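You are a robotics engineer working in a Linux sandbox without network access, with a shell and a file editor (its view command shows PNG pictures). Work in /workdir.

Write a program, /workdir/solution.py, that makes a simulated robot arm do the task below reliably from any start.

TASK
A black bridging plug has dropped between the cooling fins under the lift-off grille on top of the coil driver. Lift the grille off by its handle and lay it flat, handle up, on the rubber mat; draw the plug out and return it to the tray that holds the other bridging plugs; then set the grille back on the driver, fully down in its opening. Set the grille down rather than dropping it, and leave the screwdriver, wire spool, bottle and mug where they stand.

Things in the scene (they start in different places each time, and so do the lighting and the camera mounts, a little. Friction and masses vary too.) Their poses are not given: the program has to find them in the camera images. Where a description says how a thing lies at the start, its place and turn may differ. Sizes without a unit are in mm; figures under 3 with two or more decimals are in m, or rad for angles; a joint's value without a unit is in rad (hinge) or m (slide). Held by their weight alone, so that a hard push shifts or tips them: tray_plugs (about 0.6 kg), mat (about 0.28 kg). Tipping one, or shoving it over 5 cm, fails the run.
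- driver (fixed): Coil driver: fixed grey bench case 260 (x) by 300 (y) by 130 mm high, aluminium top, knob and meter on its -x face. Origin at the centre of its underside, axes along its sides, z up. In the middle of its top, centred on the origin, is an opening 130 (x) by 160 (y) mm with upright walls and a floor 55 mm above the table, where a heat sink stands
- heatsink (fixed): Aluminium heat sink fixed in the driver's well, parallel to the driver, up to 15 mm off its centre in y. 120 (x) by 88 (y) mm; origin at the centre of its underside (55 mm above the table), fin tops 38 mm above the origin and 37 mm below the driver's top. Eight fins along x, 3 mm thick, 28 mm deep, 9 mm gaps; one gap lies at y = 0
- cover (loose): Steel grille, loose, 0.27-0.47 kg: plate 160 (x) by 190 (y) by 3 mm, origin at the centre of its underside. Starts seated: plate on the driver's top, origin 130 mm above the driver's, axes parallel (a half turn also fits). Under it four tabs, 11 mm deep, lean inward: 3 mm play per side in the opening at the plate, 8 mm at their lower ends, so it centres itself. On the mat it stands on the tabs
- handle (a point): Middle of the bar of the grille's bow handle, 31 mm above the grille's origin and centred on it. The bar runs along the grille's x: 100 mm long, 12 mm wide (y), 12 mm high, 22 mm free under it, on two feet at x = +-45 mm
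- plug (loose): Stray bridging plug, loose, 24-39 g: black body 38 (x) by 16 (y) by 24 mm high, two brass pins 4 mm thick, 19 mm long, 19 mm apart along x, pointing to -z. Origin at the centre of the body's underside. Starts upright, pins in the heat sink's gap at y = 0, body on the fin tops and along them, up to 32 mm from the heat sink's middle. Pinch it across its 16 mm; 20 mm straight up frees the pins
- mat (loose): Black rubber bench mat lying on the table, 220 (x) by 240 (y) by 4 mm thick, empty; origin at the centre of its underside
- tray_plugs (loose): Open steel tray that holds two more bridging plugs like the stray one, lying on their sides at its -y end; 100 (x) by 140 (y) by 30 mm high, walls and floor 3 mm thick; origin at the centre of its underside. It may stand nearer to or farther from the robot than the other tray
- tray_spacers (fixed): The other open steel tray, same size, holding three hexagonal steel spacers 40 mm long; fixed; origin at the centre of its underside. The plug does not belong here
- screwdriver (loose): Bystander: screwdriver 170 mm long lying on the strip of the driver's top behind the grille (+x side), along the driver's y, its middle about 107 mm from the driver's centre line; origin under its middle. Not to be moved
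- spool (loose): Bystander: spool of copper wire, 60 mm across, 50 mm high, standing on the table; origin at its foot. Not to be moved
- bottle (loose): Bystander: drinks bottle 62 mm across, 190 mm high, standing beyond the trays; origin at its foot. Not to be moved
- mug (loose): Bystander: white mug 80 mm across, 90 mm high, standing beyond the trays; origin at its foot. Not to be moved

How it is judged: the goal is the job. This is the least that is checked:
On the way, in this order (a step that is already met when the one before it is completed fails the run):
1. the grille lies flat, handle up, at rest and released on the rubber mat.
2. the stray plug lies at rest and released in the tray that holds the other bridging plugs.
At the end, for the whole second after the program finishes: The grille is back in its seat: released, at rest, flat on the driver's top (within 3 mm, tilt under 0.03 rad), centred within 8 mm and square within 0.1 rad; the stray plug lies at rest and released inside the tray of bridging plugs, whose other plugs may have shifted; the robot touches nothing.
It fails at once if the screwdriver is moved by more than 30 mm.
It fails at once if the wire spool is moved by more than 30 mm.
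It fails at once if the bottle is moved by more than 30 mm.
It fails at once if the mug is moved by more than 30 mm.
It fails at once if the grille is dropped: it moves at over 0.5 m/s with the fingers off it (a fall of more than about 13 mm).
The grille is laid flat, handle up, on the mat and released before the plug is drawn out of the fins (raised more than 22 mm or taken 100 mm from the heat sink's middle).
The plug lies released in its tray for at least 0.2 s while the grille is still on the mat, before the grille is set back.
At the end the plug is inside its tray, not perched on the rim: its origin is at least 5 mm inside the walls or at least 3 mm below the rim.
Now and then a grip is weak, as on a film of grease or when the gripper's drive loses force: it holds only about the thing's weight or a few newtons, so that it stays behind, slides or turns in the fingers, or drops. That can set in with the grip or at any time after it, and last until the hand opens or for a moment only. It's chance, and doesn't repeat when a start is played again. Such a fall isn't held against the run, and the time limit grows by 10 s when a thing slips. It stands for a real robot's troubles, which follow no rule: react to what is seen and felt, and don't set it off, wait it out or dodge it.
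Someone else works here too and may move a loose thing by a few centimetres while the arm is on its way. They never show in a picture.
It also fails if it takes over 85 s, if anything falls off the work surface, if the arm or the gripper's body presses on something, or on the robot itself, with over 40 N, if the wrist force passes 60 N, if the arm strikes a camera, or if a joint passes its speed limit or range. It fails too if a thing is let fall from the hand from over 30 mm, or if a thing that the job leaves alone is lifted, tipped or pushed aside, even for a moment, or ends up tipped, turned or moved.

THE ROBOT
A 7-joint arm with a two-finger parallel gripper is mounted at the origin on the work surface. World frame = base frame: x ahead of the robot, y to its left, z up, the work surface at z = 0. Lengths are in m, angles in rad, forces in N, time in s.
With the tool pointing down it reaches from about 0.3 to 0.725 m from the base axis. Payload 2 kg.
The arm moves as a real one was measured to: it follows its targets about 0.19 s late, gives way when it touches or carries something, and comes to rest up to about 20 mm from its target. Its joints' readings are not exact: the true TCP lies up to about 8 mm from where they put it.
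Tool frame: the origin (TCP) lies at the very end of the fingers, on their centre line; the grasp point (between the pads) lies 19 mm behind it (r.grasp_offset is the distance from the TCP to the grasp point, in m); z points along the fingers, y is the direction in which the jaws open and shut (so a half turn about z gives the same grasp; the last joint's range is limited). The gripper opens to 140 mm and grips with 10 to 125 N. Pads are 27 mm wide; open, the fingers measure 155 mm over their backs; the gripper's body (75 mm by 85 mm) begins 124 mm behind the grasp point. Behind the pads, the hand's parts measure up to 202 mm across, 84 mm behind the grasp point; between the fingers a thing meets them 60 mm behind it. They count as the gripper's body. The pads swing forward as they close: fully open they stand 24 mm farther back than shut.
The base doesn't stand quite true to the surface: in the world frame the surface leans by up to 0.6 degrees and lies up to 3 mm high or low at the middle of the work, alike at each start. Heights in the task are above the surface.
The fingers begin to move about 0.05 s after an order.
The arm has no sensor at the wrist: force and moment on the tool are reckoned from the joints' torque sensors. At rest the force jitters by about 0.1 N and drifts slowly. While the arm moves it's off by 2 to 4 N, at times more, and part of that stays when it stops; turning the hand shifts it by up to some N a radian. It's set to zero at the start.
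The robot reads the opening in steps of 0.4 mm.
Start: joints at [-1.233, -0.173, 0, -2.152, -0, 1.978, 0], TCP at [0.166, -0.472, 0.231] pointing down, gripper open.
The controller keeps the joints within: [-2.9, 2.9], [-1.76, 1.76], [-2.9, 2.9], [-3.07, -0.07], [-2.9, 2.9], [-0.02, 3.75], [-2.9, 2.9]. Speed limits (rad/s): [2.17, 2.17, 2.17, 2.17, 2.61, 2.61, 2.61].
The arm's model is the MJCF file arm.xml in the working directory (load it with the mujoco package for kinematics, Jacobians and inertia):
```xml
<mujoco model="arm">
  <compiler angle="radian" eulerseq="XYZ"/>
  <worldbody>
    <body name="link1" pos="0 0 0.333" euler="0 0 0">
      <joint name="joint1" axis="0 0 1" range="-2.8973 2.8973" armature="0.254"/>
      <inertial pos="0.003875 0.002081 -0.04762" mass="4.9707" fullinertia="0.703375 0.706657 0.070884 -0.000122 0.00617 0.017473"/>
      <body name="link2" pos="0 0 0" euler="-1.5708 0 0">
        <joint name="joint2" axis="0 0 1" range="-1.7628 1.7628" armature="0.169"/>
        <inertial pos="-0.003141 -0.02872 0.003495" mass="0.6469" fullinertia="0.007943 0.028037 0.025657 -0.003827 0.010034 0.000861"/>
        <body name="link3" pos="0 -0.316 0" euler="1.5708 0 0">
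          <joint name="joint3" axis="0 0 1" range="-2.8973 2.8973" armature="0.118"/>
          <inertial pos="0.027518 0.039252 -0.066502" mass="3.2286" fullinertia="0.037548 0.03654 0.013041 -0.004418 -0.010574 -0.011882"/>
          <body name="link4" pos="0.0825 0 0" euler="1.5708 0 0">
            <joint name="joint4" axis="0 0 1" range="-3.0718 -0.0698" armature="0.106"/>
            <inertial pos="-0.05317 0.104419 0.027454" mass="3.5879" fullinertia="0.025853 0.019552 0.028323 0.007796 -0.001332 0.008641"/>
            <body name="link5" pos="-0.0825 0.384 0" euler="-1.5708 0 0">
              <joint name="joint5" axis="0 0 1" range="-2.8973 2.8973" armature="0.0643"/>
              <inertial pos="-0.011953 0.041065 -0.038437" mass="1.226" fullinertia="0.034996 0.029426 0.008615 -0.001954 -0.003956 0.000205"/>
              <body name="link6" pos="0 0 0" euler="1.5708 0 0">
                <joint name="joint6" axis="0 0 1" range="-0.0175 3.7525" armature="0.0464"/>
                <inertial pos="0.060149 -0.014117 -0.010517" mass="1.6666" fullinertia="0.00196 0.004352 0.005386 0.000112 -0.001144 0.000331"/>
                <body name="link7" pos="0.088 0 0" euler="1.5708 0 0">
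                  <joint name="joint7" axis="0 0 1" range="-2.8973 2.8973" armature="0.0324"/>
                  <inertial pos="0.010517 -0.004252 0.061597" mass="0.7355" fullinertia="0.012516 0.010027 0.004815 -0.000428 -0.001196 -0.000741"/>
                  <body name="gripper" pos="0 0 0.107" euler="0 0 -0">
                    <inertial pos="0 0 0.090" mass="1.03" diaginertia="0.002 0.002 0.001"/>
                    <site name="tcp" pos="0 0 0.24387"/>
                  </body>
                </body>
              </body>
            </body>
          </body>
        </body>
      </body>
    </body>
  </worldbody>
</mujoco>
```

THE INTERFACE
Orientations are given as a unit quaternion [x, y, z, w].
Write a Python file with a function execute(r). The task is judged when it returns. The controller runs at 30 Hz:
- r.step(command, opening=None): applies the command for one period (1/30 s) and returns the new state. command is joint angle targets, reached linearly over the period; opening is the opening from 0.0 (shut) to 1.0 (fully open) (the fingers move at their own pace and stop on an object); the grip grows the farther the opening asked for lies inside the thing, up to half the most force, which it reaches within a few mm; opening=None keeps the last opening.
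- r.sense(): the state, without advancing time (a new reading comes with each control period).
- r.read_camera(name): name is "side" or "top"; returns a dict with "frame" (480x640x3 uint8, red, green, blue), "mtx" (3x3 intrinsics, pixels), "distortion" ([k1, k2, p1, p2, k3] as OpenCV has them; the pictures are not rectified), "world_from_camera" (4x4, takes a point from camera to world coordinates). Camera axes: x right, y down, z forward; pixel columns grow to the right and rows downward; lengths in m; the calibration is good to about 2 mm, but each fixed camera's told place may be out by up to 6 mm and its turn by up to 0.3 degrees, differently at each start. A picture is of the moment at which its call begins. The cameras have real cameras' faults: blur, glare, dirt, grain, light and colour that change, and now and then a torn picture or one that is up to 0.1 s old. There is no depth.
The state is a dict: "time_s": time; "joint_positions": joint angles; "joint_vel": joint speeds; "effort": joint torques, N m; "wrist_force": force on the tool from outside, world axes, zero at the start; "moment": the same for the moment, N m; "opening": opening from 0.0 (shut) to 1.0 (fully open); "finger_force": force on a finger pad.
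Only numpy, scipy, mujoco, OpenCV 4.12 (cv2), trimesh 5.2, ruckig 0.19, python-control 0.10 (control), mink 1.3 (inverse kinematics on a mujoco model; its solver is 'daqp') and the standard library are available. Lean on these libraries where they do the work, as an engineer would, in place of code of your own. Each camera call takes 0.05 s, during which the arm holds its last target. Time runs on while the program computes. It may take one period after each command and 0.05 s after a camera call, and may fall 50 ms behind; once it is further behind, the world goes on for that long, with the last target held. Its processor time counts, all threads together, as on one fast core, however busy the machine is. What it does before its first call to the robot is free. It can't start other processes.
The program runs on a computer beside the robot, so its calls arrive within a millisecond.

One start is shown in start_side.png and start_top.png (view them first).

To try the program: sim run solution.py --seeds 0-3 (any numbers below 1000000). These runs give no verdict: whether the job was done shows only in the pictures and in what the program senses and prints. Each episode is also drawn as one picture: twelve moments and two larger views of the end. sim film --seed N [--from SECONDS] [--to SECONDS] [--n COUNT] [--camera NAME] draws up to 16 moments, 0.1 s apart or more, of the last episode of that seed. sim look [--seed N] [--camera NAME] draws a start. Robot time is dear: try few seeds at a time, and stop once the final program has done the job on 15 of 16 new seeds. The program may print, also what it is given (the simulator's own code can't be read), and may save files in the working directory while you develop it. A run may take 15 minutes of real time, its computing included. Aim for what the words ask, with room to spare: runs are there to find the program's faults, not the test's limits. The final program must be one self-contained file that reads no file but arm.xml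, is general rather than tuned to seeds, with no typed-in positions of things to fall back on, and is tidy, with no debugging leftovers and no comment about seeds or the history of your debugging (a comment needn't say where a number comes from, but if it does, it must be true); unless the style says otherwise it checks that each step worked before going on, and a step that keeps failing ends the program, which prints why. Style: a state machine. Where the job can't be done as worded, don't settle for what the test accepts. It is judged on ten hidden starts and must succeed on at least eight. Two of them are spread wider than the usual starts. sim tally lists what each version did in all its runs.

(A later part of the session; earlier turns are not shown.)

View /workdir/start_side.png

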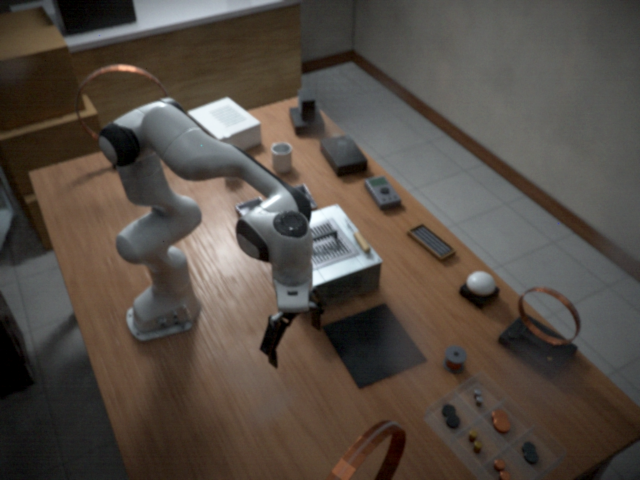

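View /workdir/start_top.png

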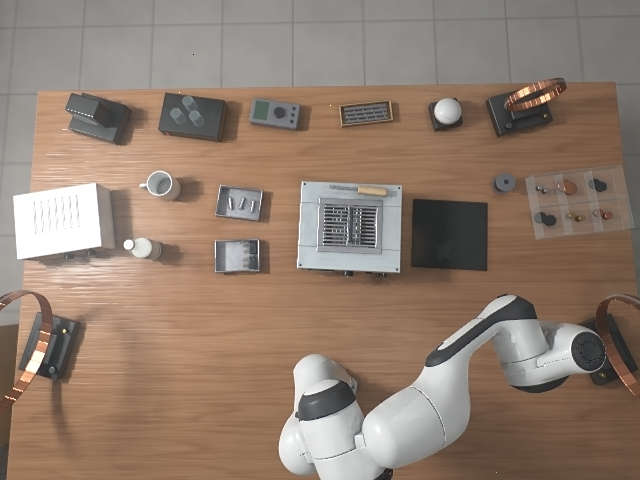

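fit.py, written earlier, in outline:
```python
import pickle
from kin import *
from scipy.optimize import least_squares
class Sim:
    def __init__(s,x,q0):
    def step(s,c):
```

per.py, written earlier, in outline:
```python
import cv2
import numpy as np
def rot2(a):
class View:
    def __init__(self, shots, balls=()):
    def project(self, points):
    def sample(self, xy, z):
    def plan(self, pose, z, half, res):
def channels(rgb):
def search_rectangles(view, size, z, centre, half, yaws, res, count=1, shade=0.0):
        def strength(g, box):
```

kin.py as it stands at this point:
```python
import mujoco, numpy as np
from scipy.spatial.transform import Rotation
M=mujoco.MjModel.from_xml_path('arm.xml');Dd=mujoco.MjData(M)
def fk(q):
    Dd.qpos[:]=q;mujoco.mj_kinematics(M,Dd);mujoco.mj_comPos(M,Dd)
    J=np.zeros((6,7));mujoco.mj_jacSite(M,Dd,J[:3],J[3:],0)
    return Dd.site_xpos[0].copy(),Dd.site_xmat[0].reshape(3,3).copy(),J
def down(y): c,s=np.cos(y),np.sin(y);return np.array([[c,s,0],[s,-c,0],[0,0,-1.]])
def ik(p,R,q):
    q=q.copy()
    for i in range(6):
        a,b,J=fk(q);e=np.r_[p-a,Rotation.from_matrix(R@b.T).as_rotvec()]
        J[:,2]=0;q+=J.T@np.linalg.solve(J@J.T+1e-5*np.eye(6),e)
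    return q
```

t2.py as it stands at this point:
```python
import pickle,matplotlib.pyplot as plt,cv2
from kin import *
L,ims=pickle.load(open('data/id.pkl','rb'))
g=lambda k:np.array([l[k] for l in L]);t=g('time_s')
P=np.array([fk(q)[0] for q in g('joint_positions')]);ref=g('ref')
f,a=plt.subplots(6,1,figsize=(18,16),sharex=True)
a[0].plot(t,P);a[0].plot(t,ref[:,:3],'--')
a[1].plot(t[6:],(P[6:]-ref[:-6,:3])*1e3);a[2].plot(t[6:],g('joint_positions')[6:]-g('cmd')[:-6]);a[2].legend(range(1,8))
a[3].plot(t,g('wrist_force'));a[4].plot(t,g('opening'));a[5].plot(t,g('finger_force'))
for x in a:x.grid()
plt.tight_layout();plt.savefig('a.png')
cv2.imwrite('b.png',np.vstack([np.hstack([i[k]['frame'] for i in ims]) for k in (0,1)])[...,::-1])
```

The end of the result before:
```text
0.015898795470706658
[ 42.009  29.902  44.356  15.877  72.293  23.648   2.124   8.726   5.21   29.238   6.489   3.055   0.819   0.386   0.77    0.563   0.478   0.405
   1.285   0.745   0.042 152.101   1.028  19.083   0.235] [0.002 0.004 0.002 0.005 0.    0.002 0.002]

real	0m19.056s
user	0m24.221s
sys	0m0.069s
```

```bash
cd /workdir; cat > t3.py <<'E'
from fit import *
import collections
x=np.load('data/x.npy')
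q0=np.array([-1.233,-0.173,0,-2.152,0,1.978,0])
def run(kp,ki,c,x,dl=0):
    s=Sim(x,q0);q=q0.copy();qr=q0.copy();H=collections.deque([qr]*7,7);I=np.zeros(7);p=np.r_[fk(q)[0],-1.233];out=[];mx=[]
    buf=[q0]*dl
    for t,T in (([.45,-.3,.25,0],1.4),([.6,0,.2,.2],1.3),([.6,0,.14,.2],.8),([.6,.006,.14,.2],.2),([.6,.006,.19,.2],.7),([.45,.36,.19,0],1.5),([.45,.36,.04,0],1.2)):
        a=p.copy();n=int(T*30);m=0
        for i in range(n+14):
            u=min(1,(i+1)/n);u=u**3*(10-15*u+6*u*u);p=a+(np.array(t)-a)*u
            qr=ik(p[:3],down(p[3]),qr);H.append(qr);e=H[0]-q
            I=np.clip(I+(ki*np.clip(e,-.01,.01)+c*np.clip(e/.002,-1,1))/30,-.06,.06)
            buf.append(qr+I+kp*e);q=s.step(buf.pop(0));m=max(m,np.linalg.norm((fk(q)[0]-fk(H[1])[0])[:2]))
        out.append(np.linalg.norm(fk(q)[0]-p[:3])*1e3);mx.append(m*1e3)
    return np.round(out,1),np.round(mx,1)
for a in ((0,0,0),(0,4,0),(1,4,0),(1,8,0),(1,4,.02),(2,8,.02),(2,8,.05),(3,10,.03)):
    print(a,*run(*a,x),*run(*a,x,1))
E
python t3.py
```

```text
(0, 0, 0) [4.9 7.2 4.4 4.2 4.7 7.6 3.1] [13.1 13.9  6.3  4.   4.4 13.  10.7] [5.2 7.9 4.5 4.2 4.7 7.9 3.5] [25.4 24.9  6.8  4.   4.4 26.  10.7]
(0, 4, 0) [8.7 5.2 8.1 4.  9.8 9.  4.6] [19.1 21.1 12.4  3.2  5.8 13.2 12.9] [11.  12.9  8.9  4.9  8.7  7.8  5.5] [22.9 32.1 10.5  3.3  4.1 22.7 13.6]
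(1, 4, 0) [1.6 3.9 2.2 1.6 1.9 3.1 1.8] [ 9.2 11.3  3.9  4.1  4.4  6.7  6.3] [0.9 3.5 1.7 3.  2.6 2.3 1.3] [12.5 17.   5.7  4.4  4.4 12.1  7.3]
(1, 8, 0) [5.  7.1 6.4 2.7 2.9 4.5 1.6] [10.5 13.1  5.5  4.3  2.9  7.8  5.3] [6.  7.4 7.6 3.9 2.  5.8 2. ] [15.  18.4  6.7  6.2  5.2 11.6  9.5]
(1, 4, 0.02) [4.2 5.1 4.5 1.8 0.8 5.1 1.7] [10.2 12.8  4.3  4.6  3.2  8.1  6.4] [4.8 5.5 5.  2.6 2.2 5.7 2. ] [13.2 17.1  5.8  5.9  4.5 12.9  7.9]
(2, 8, 0.02) [4.2 5.8 4.6 3.3 5.5 3.2 1.2] [6.  7.  3.9 4.4 2.6 5.1 2.9] [ 7.1  8.5 16.3 14.5 12.1  5.5  5.7] [ 9.  11.2  8.   5.1  6.9  9.2  9.7]
(2, 8, 0.05) [2.6 5.5 6.  3.  9.2 3.6 4.1] [5.8 7.2 5.3 5.3 4.5 6.7 4.2] [ 9.  11.9 11.3 13.8 10.8  8.5  9.3] [ 9.6 14.7  7.7 11.7 12.  19.8 14. ]
(3, 10, 0.03) [1.8 3.5 1.5 1.3 2.6 3.2 5. ] [4.3 5.3 2.2 4.3 2.5 4.4 5.1] [ 10.8  12.5 508.2 946.6 177.5 674.8 723.2] [  10.9   29.2  436.6  533.1  962.4 1148.  1165.7]
```

```bash
cd /workdir; cat > arm_part.py <<'E'
DT = 1 / 30
STROKE = 0.140


class Trouble(Exception):
    """A step did not work; the state machine looks again and retries."""


def down(yaw):
    """Tool orientation pointing down, its x axis along `yaw`."""
    return Rotation.from_euler("xz", [np.pi, yaw])


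def smooth(u):
    u = np.clip(u, 0, 1)
    return u ** 3 * (10 - 15 * u + 6 * u * u)


class Arm:
    """Cartesian motion with an outer PI loop on the joints, which takes out friction and sag."""

    LAG = 6  # periods by which the arm follows its targets

    def __init__(self, robot):
        self.robot = robot
        self.model = mujoco.MjModel.from_xml_path("arm.xml")
        self.data = mujoco.MjData(self.model)
        self.state = robot.sense()
        self.q_ref = np.array(self.state["joint_positions"])
        self.pos, self.rot = self.forward(self.q_ref)
        self.past = deque([self.q_ref] * (self.LAG + 1), self.LAG + 1)
        self.trim = np.zeros(7)
        self.command = self.q_ref
        self.jaws = STROKE
        self.held_width = None

    def forward(self, q):
        self.data.qpos[:] = q
        mujoco.mj_kinematics(self.model, self.data)
        return self.data.site_xpos[0].copy(), Rotation.from_matrix(self.data.site_xmat[0].reshape(3, 3))

    def inverse(self, pos, rot, q):
        """Damped Newton steps from q; joint 3 stays put, which keeps the elbow up."""
        jac = np.zeros((6, 7))
        for _ in range(2):
            p, r = self.forward(q)
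            mujoco.mj_comPos(self.model, self.data)
            mujoco.mj_jacSite(self.model, self.data, jac[:3], jac[3:], 0)
            jac[:, 2] = 0
            error = np.r_[pos - p, (rot * r.inv()).as_rotvec()]
            q = q + jac.T @ np.linalg.solve(jac @ jac.T + 1e-4 * np.eye(6), error)
        return np.clip(q, self.model.jnt_range[:, 0] + 0.1, self.model.jnt_range[:, 1] - 0.1)

    @property
    def tcp(self):
        return self.forward(self.state["joint_positions"])[0]

    @property
    def force(self):
        return np.array(self.state["wrist_force"])

    @property
    def width(self):
        return self.state["opening"] * STROKE

    def tick(self, learn=True):
        """One control period towards self.pos, self.rot."""
        step = self.inverse(self.pos, self.rot, self.q_ref) - self.q_ref
        self.q_ref = self.q_ref + step / max(1.0, np.abs(step).max() / (1.6 * DT))
        self.past.append(self.q_ref)
        error = self.past[0] - self.state["joint_positions"]
        if learn and np.abs(self.past[1] - self.past[0]).max() < 0.3 * DT:
            self.trim = np.clip(self.trim + 4.0 * DT * np.clip(error, -0.01, 0.01), -0.05, 0.05)
        self.command = self.q_ref + self.trim + np.clip(error, -0.05, 0.05)
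        self.state = self.robot.step(self.command, self.jaws / STROKE)
        if self.held_width and self.width < 0.5 * self.held_width:
            self.held_width = None
            raise Trouble("it slipped out of the fingers")

    def wait(self, seconds, learn=True):
        for _ in range(round(seconds / DT)):
            self.tick(learn)

    def halt(self):
        """Make the place where the hand is now its target."""
        self.pos = self.tcp
        for _ in range(3):
            self.q_ref = self.inverse(self.pos, self.rot, self.q_ref)
        self.past.extend([self.q_ref] * len(self.past))

    def move(self, *points, rot=None, speed=0.45):
        """Pass through the points with rounded corners; any turn is made on the longest leg."""
        start, start_rot = self.pos, self.rot
        legs = np.diff([start, *points], axis=0)
        lengths = np.linalg.norm(legs, axis=1)
        turn = np.zeros(3) if rot is None else (rot * start_rot.inv()).as_rotvec()
        spans = np.maximum(np.maximum(1.9 * lengths / speed, np.sqrt(lengths * 2.2 / speed)), 0.2)
        main = lengths.argmax()
        spans[main] = max(spans[main], 1.3 * np.linalg.norm(turn))
        begins = np.r_[0, np.cumsum(spans[:-1] - 0.3 * np.minimum(spans[:-1], spans[1:]))]
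        for t in np.arange(DT, begins[-1] + spans[-1] + DT, DT):
            share = smooth((t - begins) / spans)
            self.pos = start + share @ legs
            self.rot = Rotation.from_rotvec(turn * share[main]) * start_rot
            self.tick()
            if np.linalg.norm(self.force) > 25:
                self.halt()
                raise Trouble("the hand ran into something")

    def settle(self, tolerance=0.0015, patience=0.9):
        self.wait(0.2)
        for _ in range(round(patience / DT)):
            if np.linalg.norm(self.tcp - self.pos) < tolerance:
                return
            self.tick()

    def touch_down(self, floor, threshold=4.0, speed=0.03):
        """Sink until something pushes back or the TCP is at `floor`. Returns whether it touched."""
        forces = deque([self.force[2]] * 14, 14)
        push, arrived = 0.0, 0
        while arrived < 9:
            self.pos = np.r_[self.pos[:2], max(self.pos[2] - speed * DT, floor)]
            arrived += self.pos[2] <= floor
            self.tick(learn=push < 2)
            push = self.force[2] - np.median(forces)
            if push > threshold:
                self.halt()
                return True
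            if push < 2:
                forces.append(self.force[2])
        return False

    def set_jaws(self, width, speed=0.25):
        self.held_width = None
        self.jaws = self.width
        while abs(width - self.jaws) > 1e-6:
            self.jaws += np.clip(width - self.jaws, -speed * DT, speed * DT)
            self.tick(learn=False)
        self.wait(0.15, learn=False)

    def pinch(self, size):
        """Close on a thing `size` wide; if one pad meets it first, move over to centre on it."""
        axis = self.rot.apply([0, 1, 0])
        for _ in range(3):
            forces = deque([self.force @ axis] * 8, 8)
            while self.jaws > size - 0.002:
                self.jaws -= 0.05 * DT
                self.tick(learn=False)
                push = self.force @ axis - np.median(forces)
                if self.state["finger_force"] > 0.2:
                    if abs(push) > 1.0 or self.state["finger_force"] > 8:
                        break
                else:
                    forces.append(self.force @ axis)
            gap = (self.width - size) / 2
            if gap < 0.002 or abs(push) <= 1.0:
                break
            self.jaws = self.width
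            self.move(self.pos + axis * np.sign(push) * gap)
            self.settle(patience=0.4)
        self.jaws = 0.0
        self.wait(0.35, learn=False)
        return self.width
E
cat > first.py <<'E'
import sys;sys.path.insert(0,'/workdir')
import numpy as np,pickle,mujoco
from collections import deque
from scipy.spatial.transform import Rotation
from per import *
exec(open('arm_part.py').read())
from rec import Rec
def execute(r):
    r=Rec(r)
    try: run(r)
    finally: r.save()
def run(r):
    a=Arm(r)
    def look(): 
        r.read_camera('side');return View([r.read_camera('top') for i in range(3)])
    def find(v,size,z,n=1,res=.005): return [fit_rectangle(v,size,z,p)[0] for _,p in search_rectangles(v,size,z,(.52,0),(.22,.58),np.arange(-.6,.61,.05),res,n)]
    v=look();d,=find(v,(.26,.3),.13);m,=find(v,(.22,.24),.004);T=find(v,(.098,.138),.03,2,.004)
    def dark(t):
        rgb,_,l=v.plan(t,.018,(.04,.06),.002);return rgb[:,3:15].mean()/rgb[:,25:40].mean()
    t=min(T,key=dark);print(d,m,t)
    P=lambda n:print(n,round(a.state['time_s'],2),a.tcp.round(4),((a.tcp-a.pos)*1e3).round(1),a.force.round(1),round(a.width,4),a.state['finger_force'])
    a.jaws=.07
    a.move([*d[:2],.21],rot=down(d[2]));a.settle();P('hover');look()
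    a.move([*d[:2],.15]);P(a.touch_down(.11));z=a.tcp[2]
    a.move(np.r_[d[:2],z+.007]);a.settle();P('pre');a.held_width=a.pinch(.012);P('grip');p0=a.tcp
    off=np.r_[p0[:2]-d[:2],z+.004-.133];print('off',off)
    a.move(p0+[0,0,.045],speed=.15);a.settle();P('up');look()
    h=p0[2]+.045
    a.move(np.r_[p0[:2]+rot2(d[2])@[0,-.15],h],np.r_[m[:2]+off[:2],h],rot=down(m[2]));a.settle();v=look()
    m=fit_rectangle(v,(.22,.24),.004,m)[0] if 0 else m
    a.move(np.r_[a.pos[:2],p0[2]-.115+.015],speed=.3);a.settle();look();P(a.touch_down(p0[2]-.135));a.wait(.2,False);p1=a.tcp;r1=a.rot;P('set')
    a.set_jaws(.05,.1);a.move(np.r_[a.pos[:2],.22]);a.settle();v=look()
    rgb,_,l=v.plan(d,.117,(.055,.03),.001);g=cv2.blur(rgb.mean(2),(15,37))[19:-19,8:-8];i,j=np.unravel_index(g.argmin(),g.shape);lp=l[i+19,j+8];print('plug',lp)
    pl=np.r_[d[:2]+rot2(d[2])@lp,0]+off
    a.move(np.r_[pl[:2],.2],rot=down(d[2]));a.settle();look();a.move(pl+[0,0,.128]);a.settle();P(a.touch_down(pl[2]+.098));a.held_width=a.pinch(.016);P('plug')
    a.move(a.pos+[0,0,.08],speed=.2)
    tp=np.r_[t[:2]+rot2(t[2])@[0,.012],0]+off
    a.move(np.r_[tp[:2],a.pos[2]],rot=down(t[2]));a.settle();look();a.move(tp+[0,0,.06],speed=.3);a.settle();look();P(a.touch_down(tp[2]+.01))
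    a.set_jaws(.036,.06);a.move(np.r_[a.pos[:2],.22]);a.jaws=.07;a.settle();look()
    a.move(np.r_[p1[:2],.22],rot=r1);a.settle();look();a.move(p1+[0,0,.05]);a.settle();look();P(a.touch_down(p1[2]-.02));a.move(np.r_[p1[:2],a.pos[2]+.007]);a.settle();a.held_width=a.pinch(.012);P('grip2')
    a.move(np.r_[a.pos[:2],h],np.r_[p0[:2]+rot2(d[2])@[0,-.15],h],np.r_[p0[:2],h],rot=down(d[2]));a.move(p0+[0,0,.02]);a.settle();P(a.touch_down(p0[2]-.02,7));print(a.tcp-p0)
    a.set_jaws(.05,.1);a.move(np.r_[a.pos[:2],.22],np.r_[m[:2],.22]);a.settle();look();P('end')
E
cat > rec.py <<'E'
import pickle,numpy as np
class Rec:
    def __init__(s,r): s.r=r;s.L=[];s.I=[];s.grasp_offset=r.grasp_offset;s.st=None
    def sense(s): s.st=s.r.sense();return s.st
    def step(s,c,opening=None):
        s.st=s.r.step(c,opening);s.L.append(dict(s.st,cmd=np.array(c),o=opening));return s.st
    def read_camera(s,n):
        c=s.r.read_camera(n);s.I.append((n,s.st,c));return c
    def save(s):
        c=[i for i in s.I if i[0]=='top'][0][2];nm='data/r_%d.pkl'%int(abs(c['world_from_camera'][0,3])*1e7)
        pickle.dump((s.L,s.I),open(nm,'wb'));print(nm)
E
sim run first.py --seeds 0-2
```

```text
seed 0: ran (54.96 s, 0.23 s of it while the program computed)
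  peaks (forces smoothed over 0.04 s; joint_speed as a share of its limit): {'wrist_N': 12.4, 'joint_speed': 0.48}
  printed:
    [ 0.62043216  0.13806359 -0.19624646] [ 0.62660955 -0.32567096  0.01089101] [ 0.50018885  0.43026145 -0.0339493 ]
    hover 4.26 [0.6193 0.1385 0.2095] [-1.2  0.4 -0.5] [-6.4 -0.6 -1.2] 0.07 0.0
    True 5.72 [0.6174 0.1375 0.1349] [0. 0. 0.] [-11.6  -1.2  20.5] 0.07 12.18969476528855
    pre 6.92 [0.6211 0.1384 0.1431] [0.6 0.3 1.2] [-4.6 -0.3 -1.4] 0.07 0.0
    grip 9.46 [0.6195 0.1351 0.1416] [-0.6 -0.9 -0.3] [-5.9 -3.4 -1. ] 0.0098 63.39610934257507
    off [-0.00098114 -0.00297348  0.00589361]
    up 10.89 [0.6189 0.135  0.1863] [-0.6 -0.1 -0.3] [-5.6 -1.1 -2.5] 0.0098 63.15081596374512
    True 16.02 [ 0.6245 -0.3279  0.0272] [0. 0. 0.] [-5.1  0.8  1.4] 0.0098 63.78719687461853
    set 16.23 [ 0.6251 -0.3279  0.0276] [ 0.6 -0.1  0.4] [-7.  -0.7 -1.3] 0.0098 63.39071273803711
    plug [0.015 0.012]
    False 23.46 [0.6353 0.1436 0.1012] [-1.2 -0.3 -2.7] [-5.4 -0.1 -0.2] 0.0499 0.0
    plug 24.52 [0.6367 0.1438 0.1011] [ 0.2 -0.1 -2.8] [-5.6 -1.4 -0.9] 0.013 61.98340058326721
    True 31.79 [0.4997 0.439  0.029 ] [0. 0. 0.] [-7.5 -3.6  4.8] 0.013 62.61059761047363
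    True 42.33 [ 0.6252 -0.3279  0.0206] [0. 0. 0.] [-8.5 -0.1 10.9] 0.07 7.121193596685771
    grip2 45.16 [ 0.6259 -0.3281  0.0279] [ 0.8 -0.2  0.4] [-5.6 -1.1 -0.3] 0.0098 61.95825783198882
    True 49.99 [0.6206 0.1347 0.1426] [0. 0. 0.] [-7.2 -2.8  5.9] 0.0098 62.58828163146973
    [ 0.00112425 -0.00038066  0.0009386 ]
    end 53.46 [ 0.6272 -0.3252  0.219 ] [ 0.6  0.4 -1. ] [-4.9 -0.4 -0.2] 0.0499 0.0
    data/r_2571146.pkl
seed 1: ran (56.43 s, 0.23 s of it while the program computed)
  peaks (forces smoothed over 0.04 s; joint_speed as a share of its limit): {'wrist_N': 9.83, 'joint_speed': 0.49}
  printed:
    [0.6022691  0.16345369 0.18079875] [ 0.39632533 -0.30668543 -0.02625592] [0.55710111 0.4142016  0.01748392]
    hover 4.29 [0.601  0.1637 0.2094] [-1.2  0.3 -0.6] [ 1.1  7.7 -1.9] 0.07 0.0
    True 5.76 [0.5991 0.1627 0.1353] [0. 0. 0.] [-2.5  5.5 16.1] 0.07 10.685346104000928
    pre 6.19 [0.6027 0.1636 0.1414] [ 0.4  0.1 -1. ] [-0.6  4.8  0.1] 0.07 0.0
    grip 8.62 [0.6045 0.1524 0.1431] [-0.   1.4  0.8] [1.1 4.  2.8] 0.0098 62.07178260340619
    off [ 0.00223908 -0.01108427  0.00634055]
    up 10.09 [0.6038 0.1513 0.188 ] [-0.8 -1.1 -0.1] [ 0.9  4.7 -2.2] 0.0098 61.6679584980011
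    True 15.22 [ 0.3979 -0.3168  0.0257] [0. 0. 0.] [ 1.2  9.1 14.8] 0.0098 64.00229573249817
    set 15.43 [ 0.3983 -0.317   0.0259] [ 0.4 -0.2  0.2] [-0.1  6.7  2.7] 0.0098 62.24015235900879
    plug [0.036 0.002]
    False 24.32 [0.6382 0.1603 0.1022] [-1.4 -0.5 -2.2] [1.5 6.1 1.3] 0.0499 0.0
    plug 25.39 [0.639  0.1606 0.1011] [-0.5 -0.2 -3.2] [1.2 6.3 1. ] 0.0 0.0
    False 32.66 [0.5591 0.415  0.0161] [-0.1 -0.1 -0.3] [-0.   4.8  1. ] 0.0 0.0
    True 43.23 [ 0.398  -0.3166  0.0179] [0. 0. 0.] [-2.6  7.2  8.7] 0.07 5.80286922981486
    grip2 46.06 [ 0.3989 -0.3173  0.0248] [ 0.6 -0.3 -0.1] [ 2.1  3.8 -1.4] 0.0098 62.037495374679565
    True 51.29 [0.6062 0.1525 0.142 ] [0. 0. 0.] [-0.3  4.3  9.5] 0.0098 63.149120807647705
    [ 0.00173813  0.0001269  -0.0011679 ]
    end 54.92 [ 0.3963 -0.3063  0.2186] [-0.1  0.4 -1.4] [ 0.8  6.1 -1.3] 0.0499 0.0
    data/r_2386047.pkl
seed 2: ran (51.89 s, 0.29 s of it while the program computed)
  peaks (forces smoothed over 0.04 s; joint_speed as a share of its limit): {'wrist_N': 13.35, 'joint_speed': 0.49}; upsets: ['mat was moved 19 mm at 11.5 s']
  printed:
    [ 0.56128398  0.06488058 -0.17024414] [ 0.60631332 -0.24507383  0.05000542] [0.46777635 0.36468252 0.01942891]
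    hover 3.57 [0.561  0.0643 0.2086] [-0.3 -0.6 -1.4] [ 1.3 -1.1 -0. ] 0.07 0.0
    True 5.03 [0.5573 0.0643 0.1341] [0. 0. 0.] [-5.5  0.8 40.4] 0.07 25.987819774763175
    pre 5.93 [0.5625 0.0649 0.1416] [ 1.2 -0.   0.5] [0.7 0.8 1. ] 0.07 0.0
    grip 8.53 [0.5609 0.0612 0.1413] [ 0.1 -0.7  0.2] [-0.5  0.7  1.2] 0.0098 62.19084620475769
    off [-0.00039843 -0.00363397  0.00506784]
    up 10.0 [0.56   0.0611 0.1873] [-0.9 -0.1  1. ] [-0.9 -0.6 -3.1] 0.0098 61.79595351219177
    True 15.0 [ 0.6048 -0.2481  0.0266] [0. 0. 0.] [-4.4  3.4 11.6] 0.0098 63.65917699900528
    set 15.2 [ 0.6051 -0.248   0.0269] [0.2 0.  0.3] [-1.6  1.8  1.1] 0.0098 62.31031537055969
    plug [-0.029 -0.002]
    False 21.87 [0.5304 0.0644 0.1033] [-1.5  0.2  0.2] [ 0.7 -0.2 -0.5] 0.0499 0.0
    plug 23.53 [0.5338 0.0696 0.1038] [1.  0.7 0.7] [-0.8 -1.8  0.5] 0.013 62.19293832778931
    True 29.53 [0.4679 0.3732 0.0322] [0. 0. 0.] [-1.3 -0.9  9.1] 0.013 62.89348840713501
    True 39.73 [ 0.6051 -0.248   0.02  ] [0. 0. 0.] [-4.6  0.1 15. ] 0.07 9.028005482557203
    grip2 42.6 [ 0.6063 -0.2479  0.0273] [1.2 0.1 0.3] [-0.6 -0.7  0.5] 0.0098 61.84697985649109
    True 47.27 [0.5632 0.0612 0.1418] [0. 0. 0.] [-2.2 -0.7  5.6] 0.0098 62.28338956832886
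    [ 2.33269659e-03 -4.28566299e-05  4.67769850e-04]
    end 50.33 [ 0.6075 -0.2458  0.22  ] [ 1.2 -0.8  0. ] [0.8 2.2 0. ] 0.0499 0.0
    data/r_2498348.pkl
seed 0 drawn, picture: /workdir/pics/film_10_0.png
seed 1 drawn, picture: /workdir/pics/film_10_1.png
seed 2 drawn, picture: /workdir/pics/film_10_2.png
3 run
```

```bash
cd /workdir; cat > sh.py <<'E'
import pickle,sys,cv2,numpy as np
from per import *
def views(n):
    L,I=pickle.load(open(f'data/r_{n}.pkl','rb'));T=[i for i in I if i[0]=='top']
    return L,[(T[k][1],View([t[2] for t in T[k:k+3]])) for k in range(0,len(T)-2,3)]
def pl(v,p,z,half,res): return v.plan(np.array(p),z,half,res)[0][::-1,::-1,::-1]
if __name__=='__main__':
  rows=[];big=[]
  for n,d,m,t in ((2571146,(.6204,.138,-.196),(.6266,-.3257,0),(.5,.43,0)),(2386047,(.602,.1635,.18),(.396,-.307,0),(.557,.414,0)),(2498348,(.561,.065,-.17),(.606,-.245,0),(.468,.365,0))):
    L,V=views(n)
    rows.append(np.hstack([pl(V[5][1],d,.117,(.1,.1),.0004),pl(V[5][1],m,.018,(.15,.15),.0006),pl(V[-1][1],t,.018,(.1,.1),.0004),pl(V[-1][1],d,.133,(.15,.15),.0006)]))
    big.append(np.hstack([pl(V[k][1],c,.02,(.18,.18),.0015) for k,c in ((1,d),(3,m),(4,m),(6,d),(7,t),(8,t),(10,m),(11,m))]))
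  cv2.imwrite('a.png',np.vstack(rows));cv2.imwrite('b.png',np.vstack(big))
E
python sh.py
cat > t2.py <<'E'
import pickle,matplotlib.pyplot as plt,sys
from kin import *
L,_=pickle.load(open(f'data/r_{sys.argv[1]}.pkl','rb'));t0,t1=map(float,sys.argv[2:4]);L=[l for l in L if t0<l['time_s']<t1]
g=lambda k:np.array([l[k] for l in L]);t=g('time_s')
P=np.array([fk(q)[0] for q in g('joint_positions')])
f,a=plt.subplots(6,1,figsize=(18,14),sharex=True)
a[0].plot(t,P);a[1].plot(t[1:],np.diff(P,axis=0)*30);a[1].set_ylim(-.05,.05);a[2].plot(t,g('moment'))
a[3].plot(t,g('wrist_force'));a[3].set_ylim(-12,15);a[4].plot(t,g('opening')*140);a[5].plot(t,g('finger_force'))
for x in a:x.grid()
plt.tight_layout();plt.savefig('c.png')
E
python t2.py 2386047 0 27
```

View /workdir/a.png

View /workdir/b.png

View /workdir/c.png

View /workdir/pics/film_10_0.png

```text
[ WARN:0@0.307] global loadsave.cpp:1063 imwrite_ Unsupported depth image for selected encoder is fallbacked to CV_8U.
```

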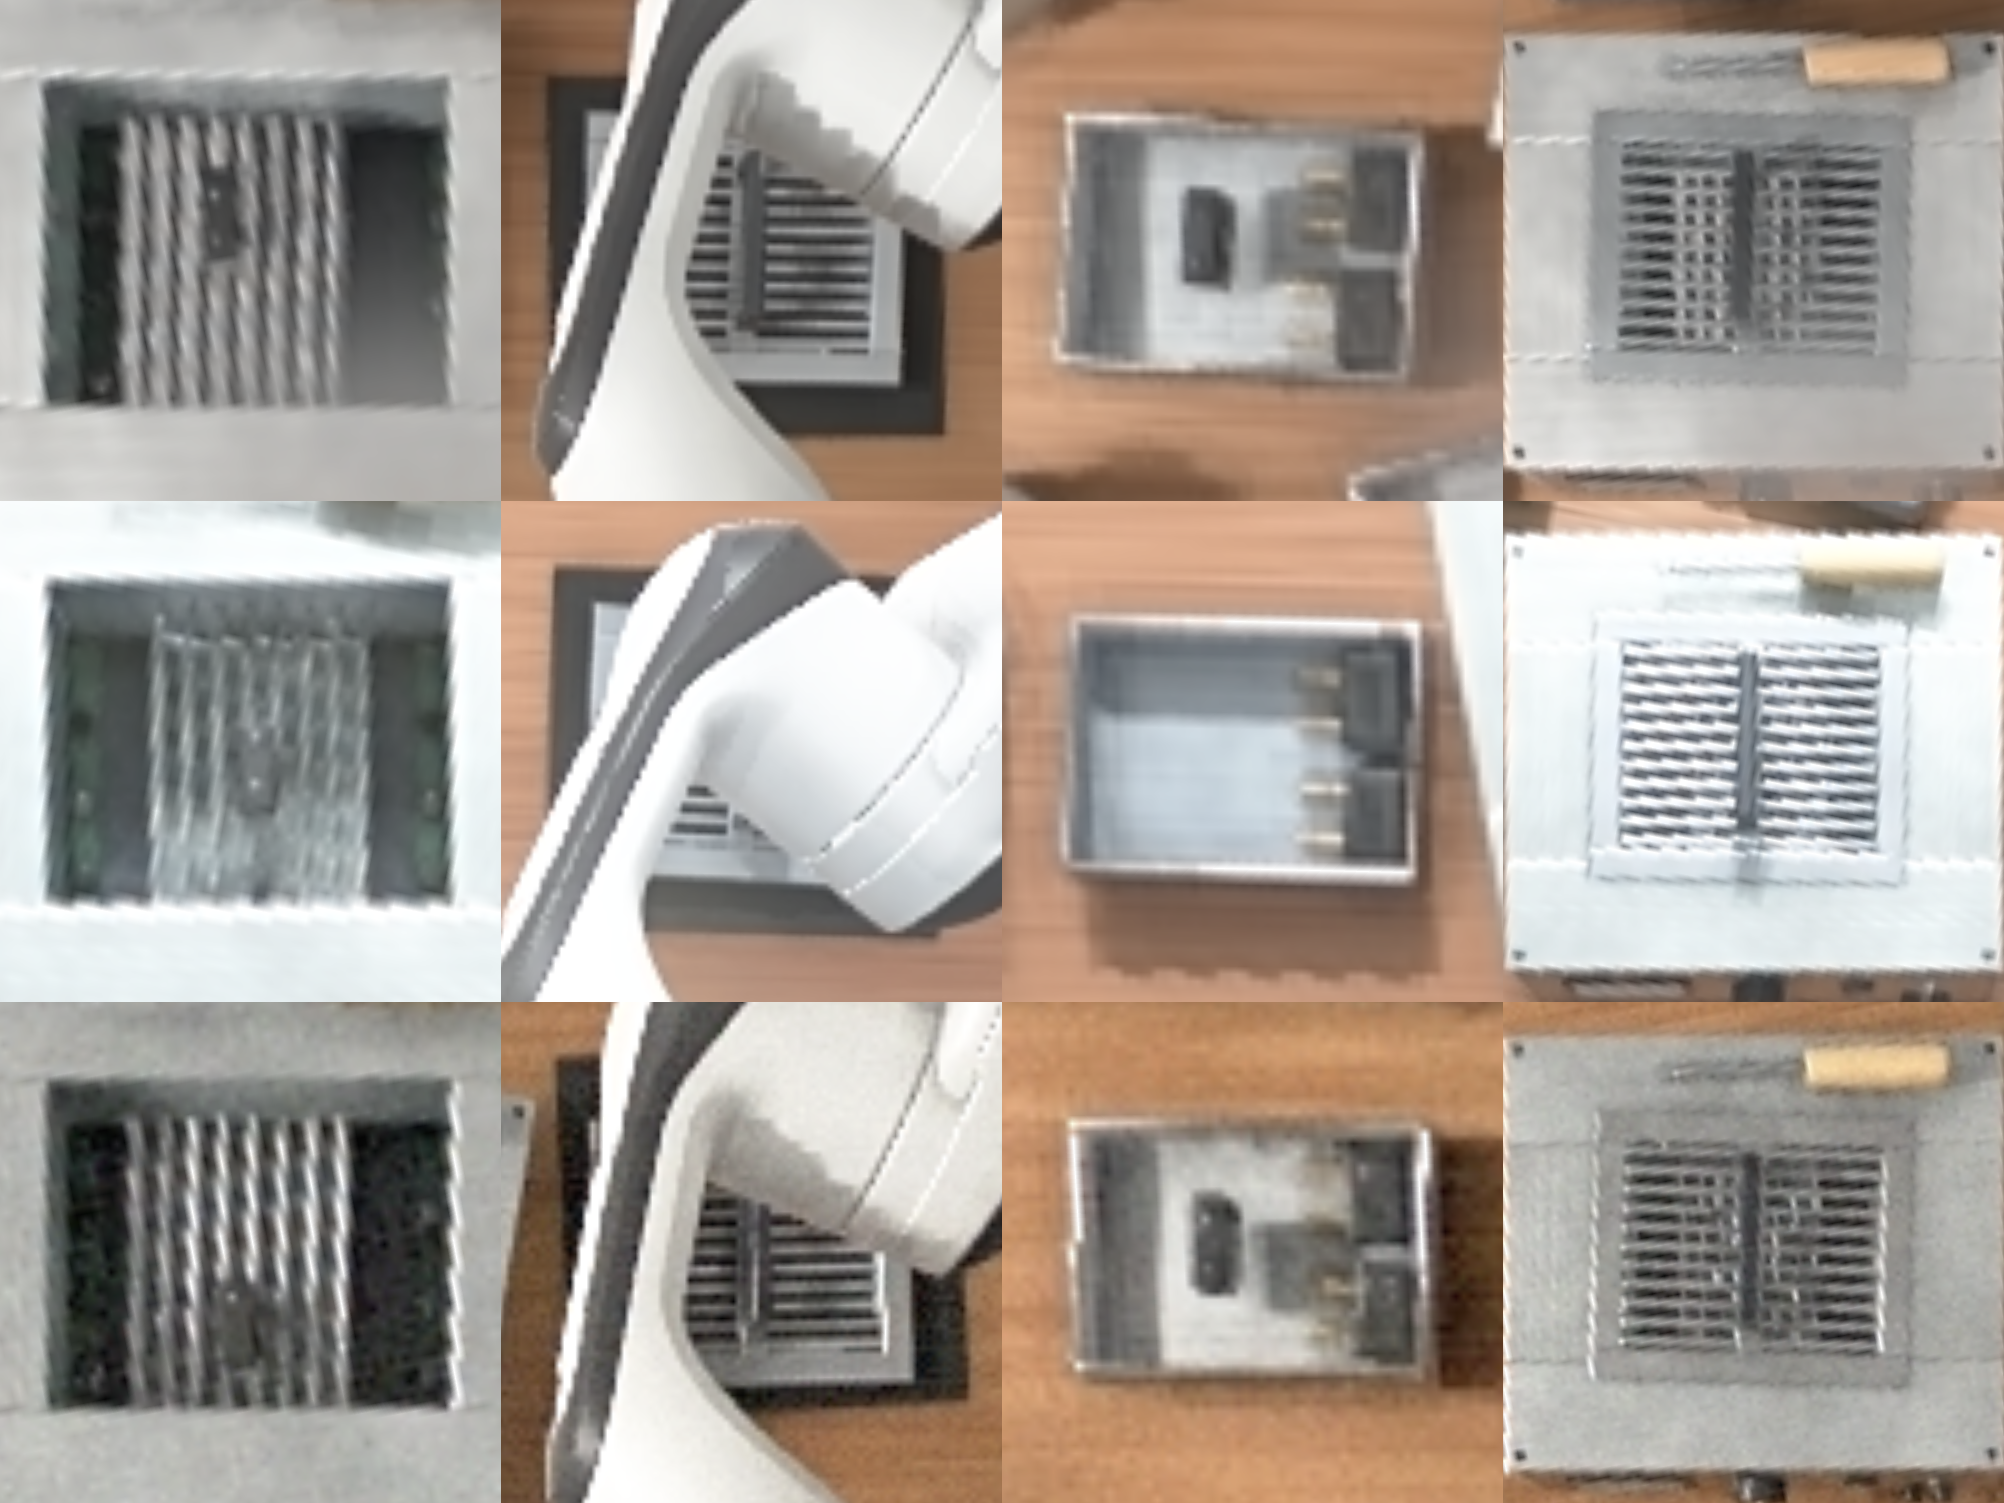

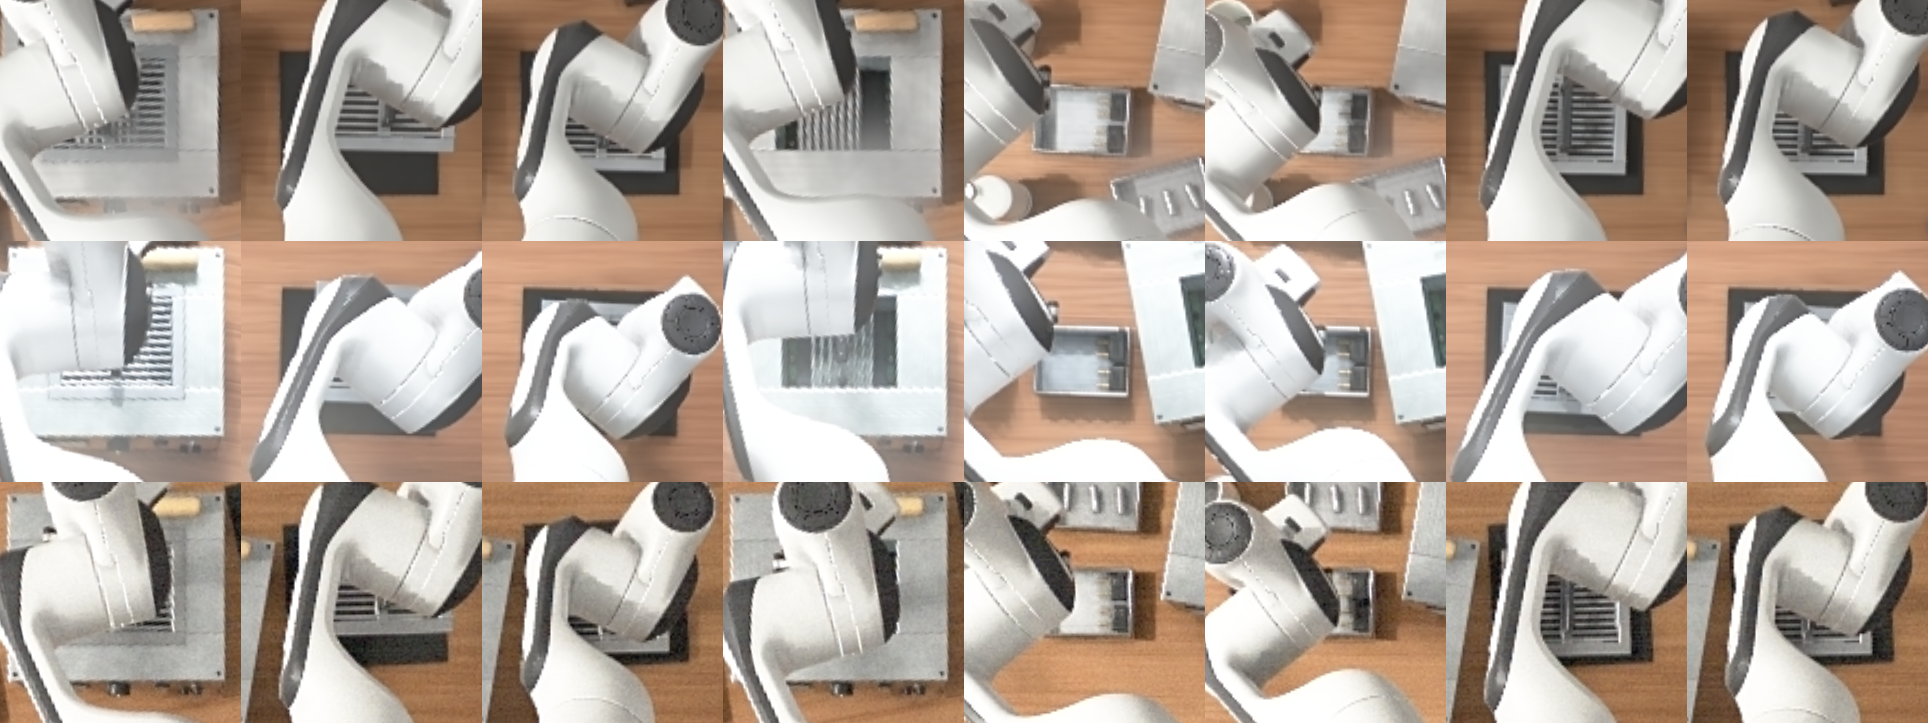

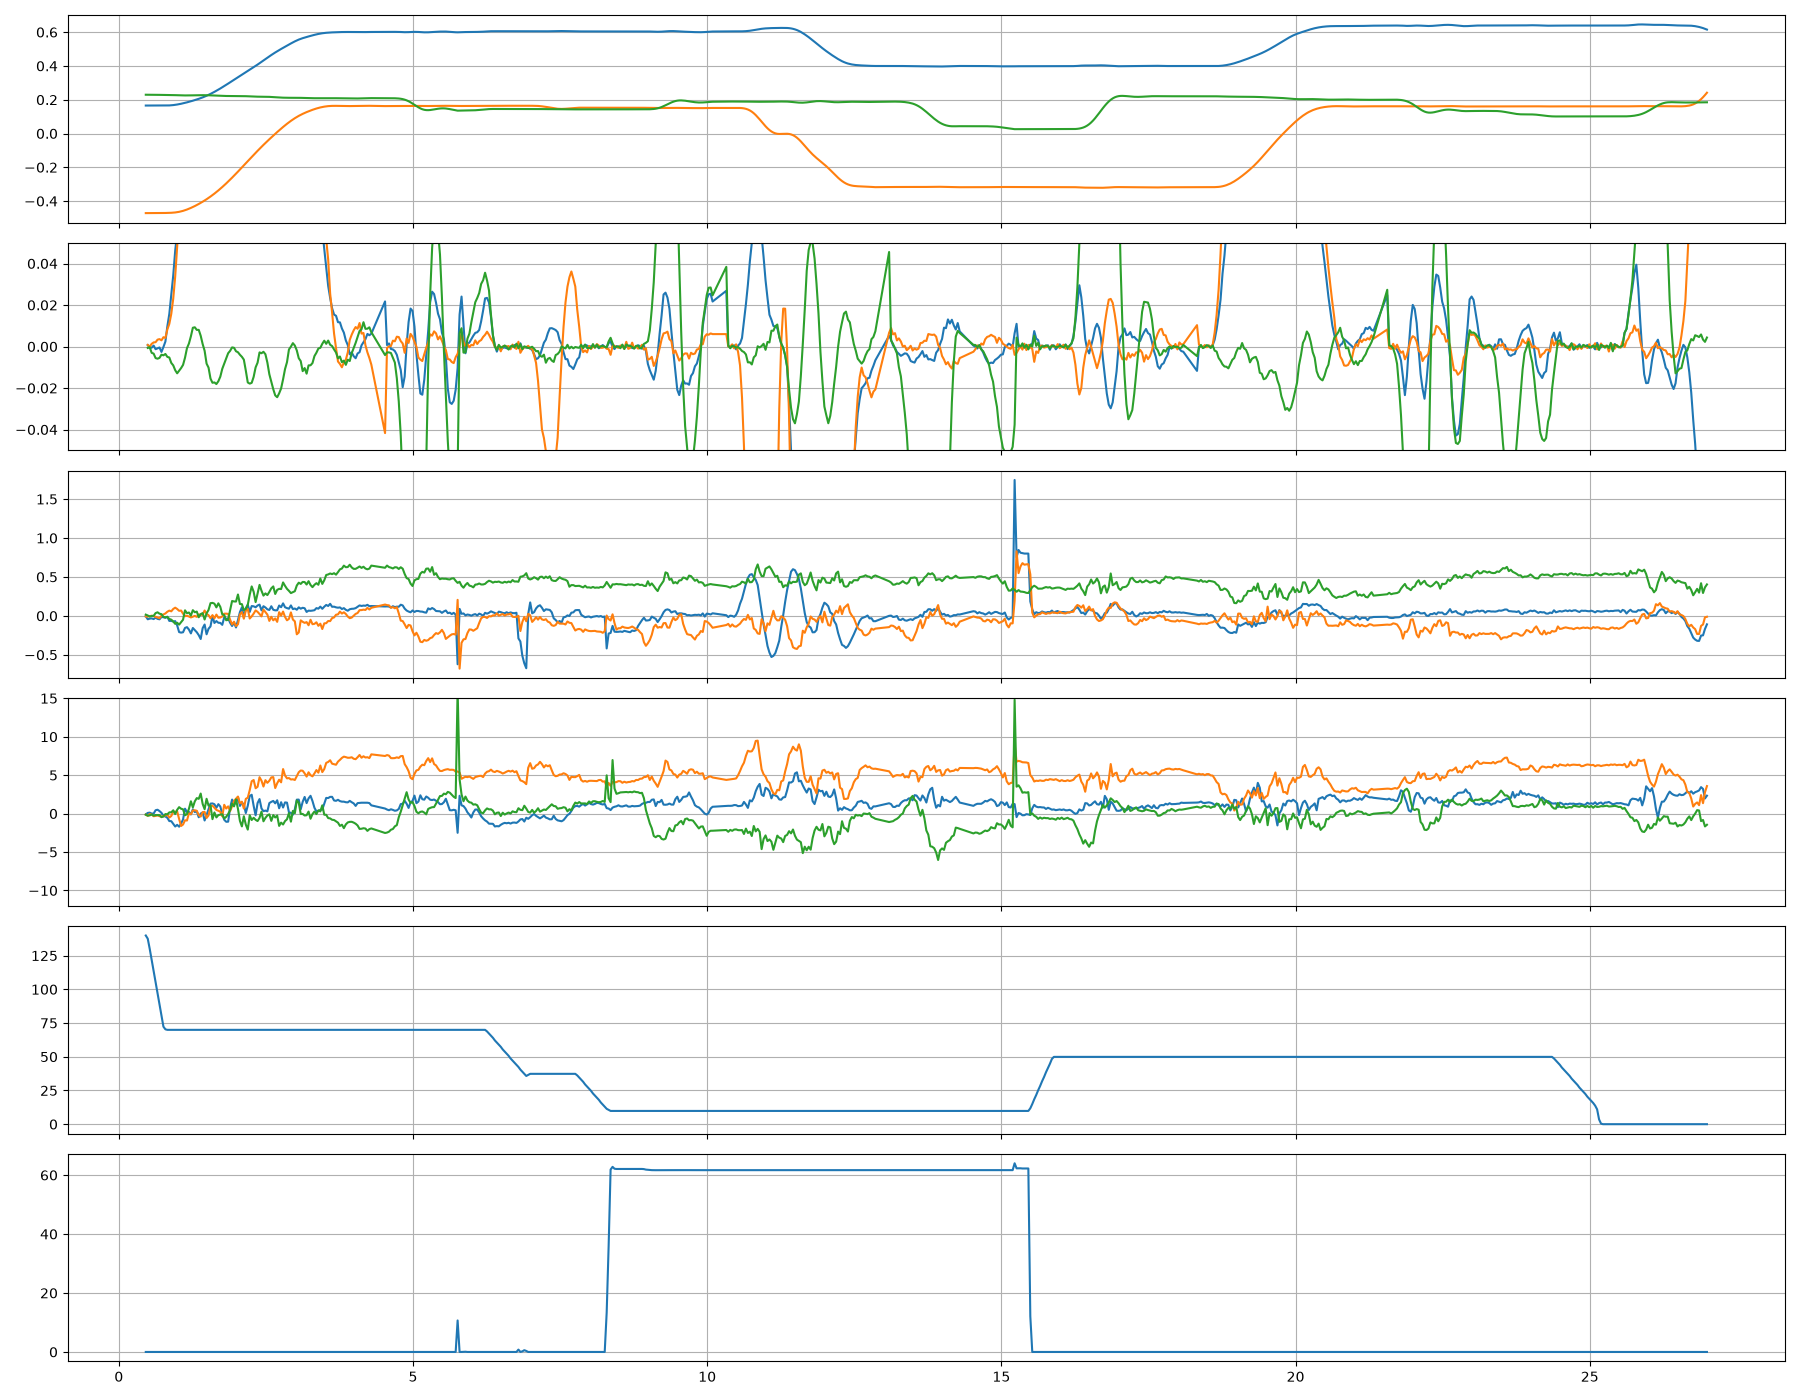

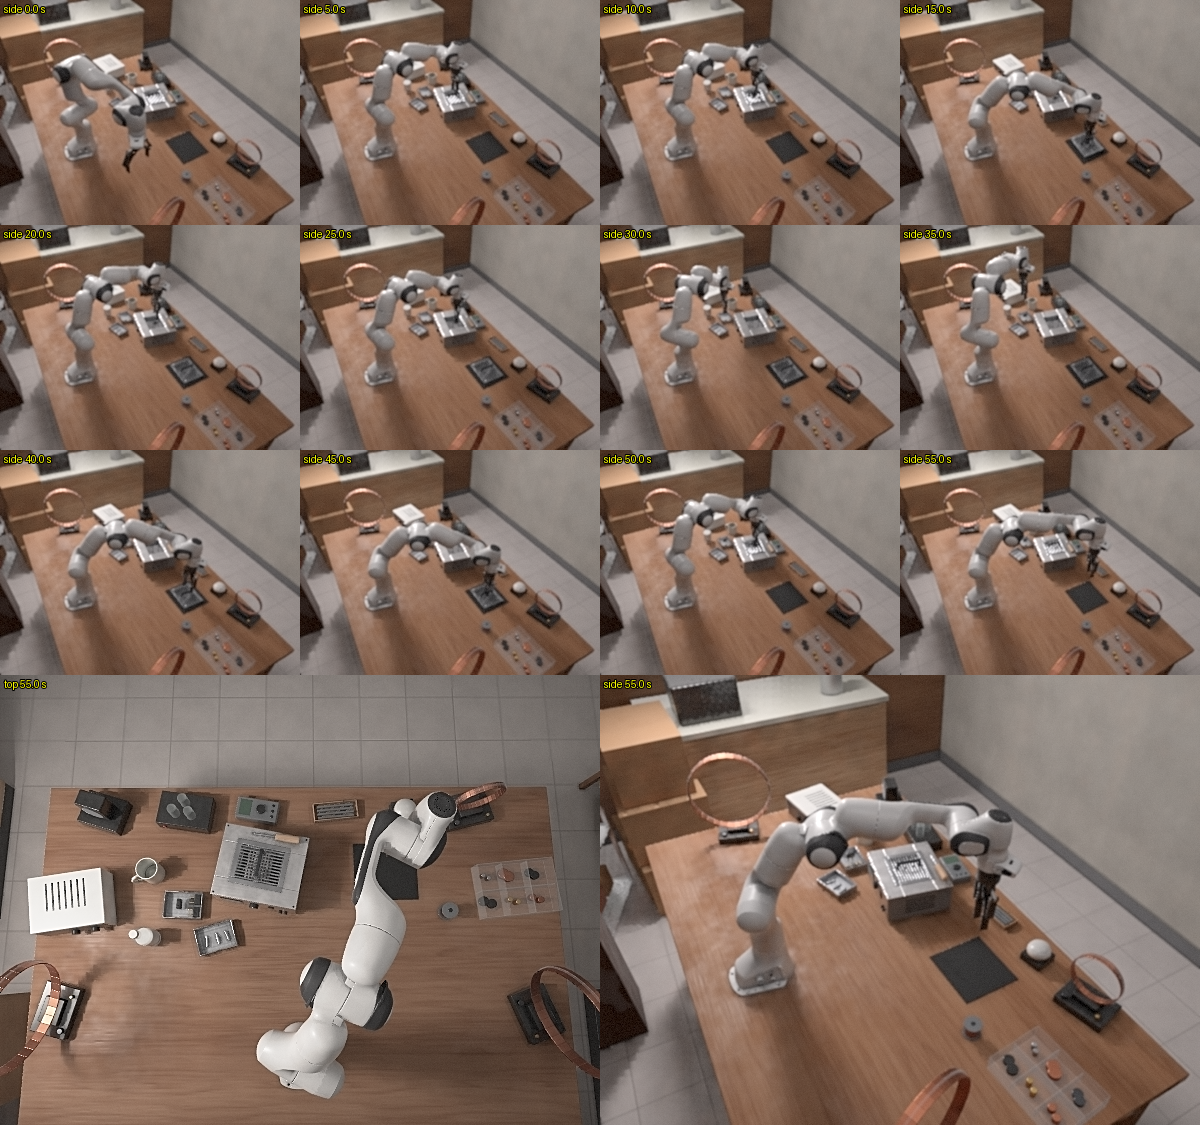

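```bash
cd /workdir; cat > fit2.py <<'E'
import pickle,sys
from kin import *
from scipy.optimize import least_squares
np.set_printoptions(precision=3,suppress=True,linewidth=150)
MM=mujoco.MjModel.from_xml_path('arm.xml');A0=MM.dof_armature.copy()
import copy
class Sim:
    def __init__(s,x,q0,c0=None,mode=0):
        s.m=copy.copy(MM);s.m.opt.gravity[:]=0;s.m.opt.timestep=1/180;s.m.opt.integrator=3
        s.m.dof_solimp[:,:2]=.99;s.m.dof_solref[:,0]=.012;s.mode=mode
        s.d=mujoco.MjData(s.m);s.d.qpos[:]=q0;s.c=np.array(q0 if c0 is None else c0);s.cf=s.c.copy();x=np.exp(x)
        s.Kq=np.diag(x[:7]);s.m.dof_damping[:]=x[7:14];s.m.dof_frictionloss[:]=x[14:21]
        s.Kx=np.repeat(x[21:23],3);s.Dx=np.repeat(x[23:25],3);s.J=np.zeros((6,7));s.F=np.zeros(3);s.al=1-np.exp(-1/180/x[25])
        mujoco.mj_forward(s.m,s.d)
    def step(s,c):
        m,d,J=s.m,s.d,s.J
        if s.mode: mujoco.mj_jacSite(m,d,J[:3],J[3:],0)
        else: mujoco.mj_jacBody(m,d,J[:3],J[3:],8)
        K=s.Kq+J.T@(s.Kx[:,None]*J);D=J.T@(s.Dx[:,None]*J)
        for i in range(6):
            s.cf+=s.al*(s.c+(c-s.c)*(i+1)/6-s.cf)
            d.qfrc_applied[:]=K@(s.cf-d.qpos)-D@d.qvel
            mujoco.mj_step(m,d)
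        s.c=c.copy();return d.qpos.copy()
if __name__=='__main__':
    mode=int(sys.argv[1])
    L,_=pickle.load(open('data/r_2386047.pkl','rb'));segs=[]
    for a,b in ((0,5.6),(16,42.9)):
        S=[l for l in L if a<l['time_s']<b];C=[];idx=[]
        for p,l in zip(S,S[1:]):
            C+=[p['cmd']]*(round((l['time_s']-p['time_s'])*30)-1)+[l['cmd']];idx.append(len(C)-1)
        segs.append((S[0],C,idx,np.array([l['joint_positions'] for l in S[1:]])))
    Js=[np.array([fk(q)[2][:3] for q in s[3]]) for s in segs]
    x0=np.log([40,30,50,25,35,25,10,4,6,5,5,3,2,1,.5,.8,.5,.8,.4,.4,.3,400,15,37,2,.03])
    def res(x):
        o=[]
        for (l,C,idx,Q),J in zip(segs,Js):
            s=Sim(x,l['joint_positions'],l['cmd'],mode);e=np.array([s.step(c) for c in C])[idx]-Q
            o.append(np.c_[e,3*np.einsum('nij,nj->ni',J,e)].ravel())
        return np.r_[np.concatenate(o),.005*(x-x0)]
    o=least_squares(res,x0,jac=lambda x:(lambda r:np.array([(res(x+.02*e)-r)/.02 for e in np.eye(26)]).T)(res(x)),max_nfev=30)
    print(mode,np.exp(o.x),1e3*o.fun[:-26].reshape(-1,10).std(0));np.save(f'data/x{mode}.npy',o.x)
E
export OMP_NUM_THREADS=1; time (python fit2.py 0 & python fit2.py 1; wait)
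```

```text
0 [ 32.395  26.26   41.111  15.626  52.955  19.743   5.601   4.352   5.725   0.704   3.75    3.038   1.732   0.666   0.687   0.682   0.733   0.572
   1.261   0.565   0.216 354.477  10.837  30.202   1.363   0.081] [0.885 3.1   0.722 2.006 1.027 1.781 0.886 1.723 3.034 3.369]
1 [ 48.133  47.405   0.556   8.545  55.793  39.207   9.604   5.431   7.725   1.096   2.847   2.039   3.59    1.008   1.011   0.704   1.235   0.398
   2.025   1.064   0.269 284.394  10.207  21.443   1.321   0.087] [2.313 3.46  2.589 3.081 1.081 3.549 1.415 5.718 5.152 4.499]

real	0m43.688s
user	1m8.135s
sys	0m0.199s
```

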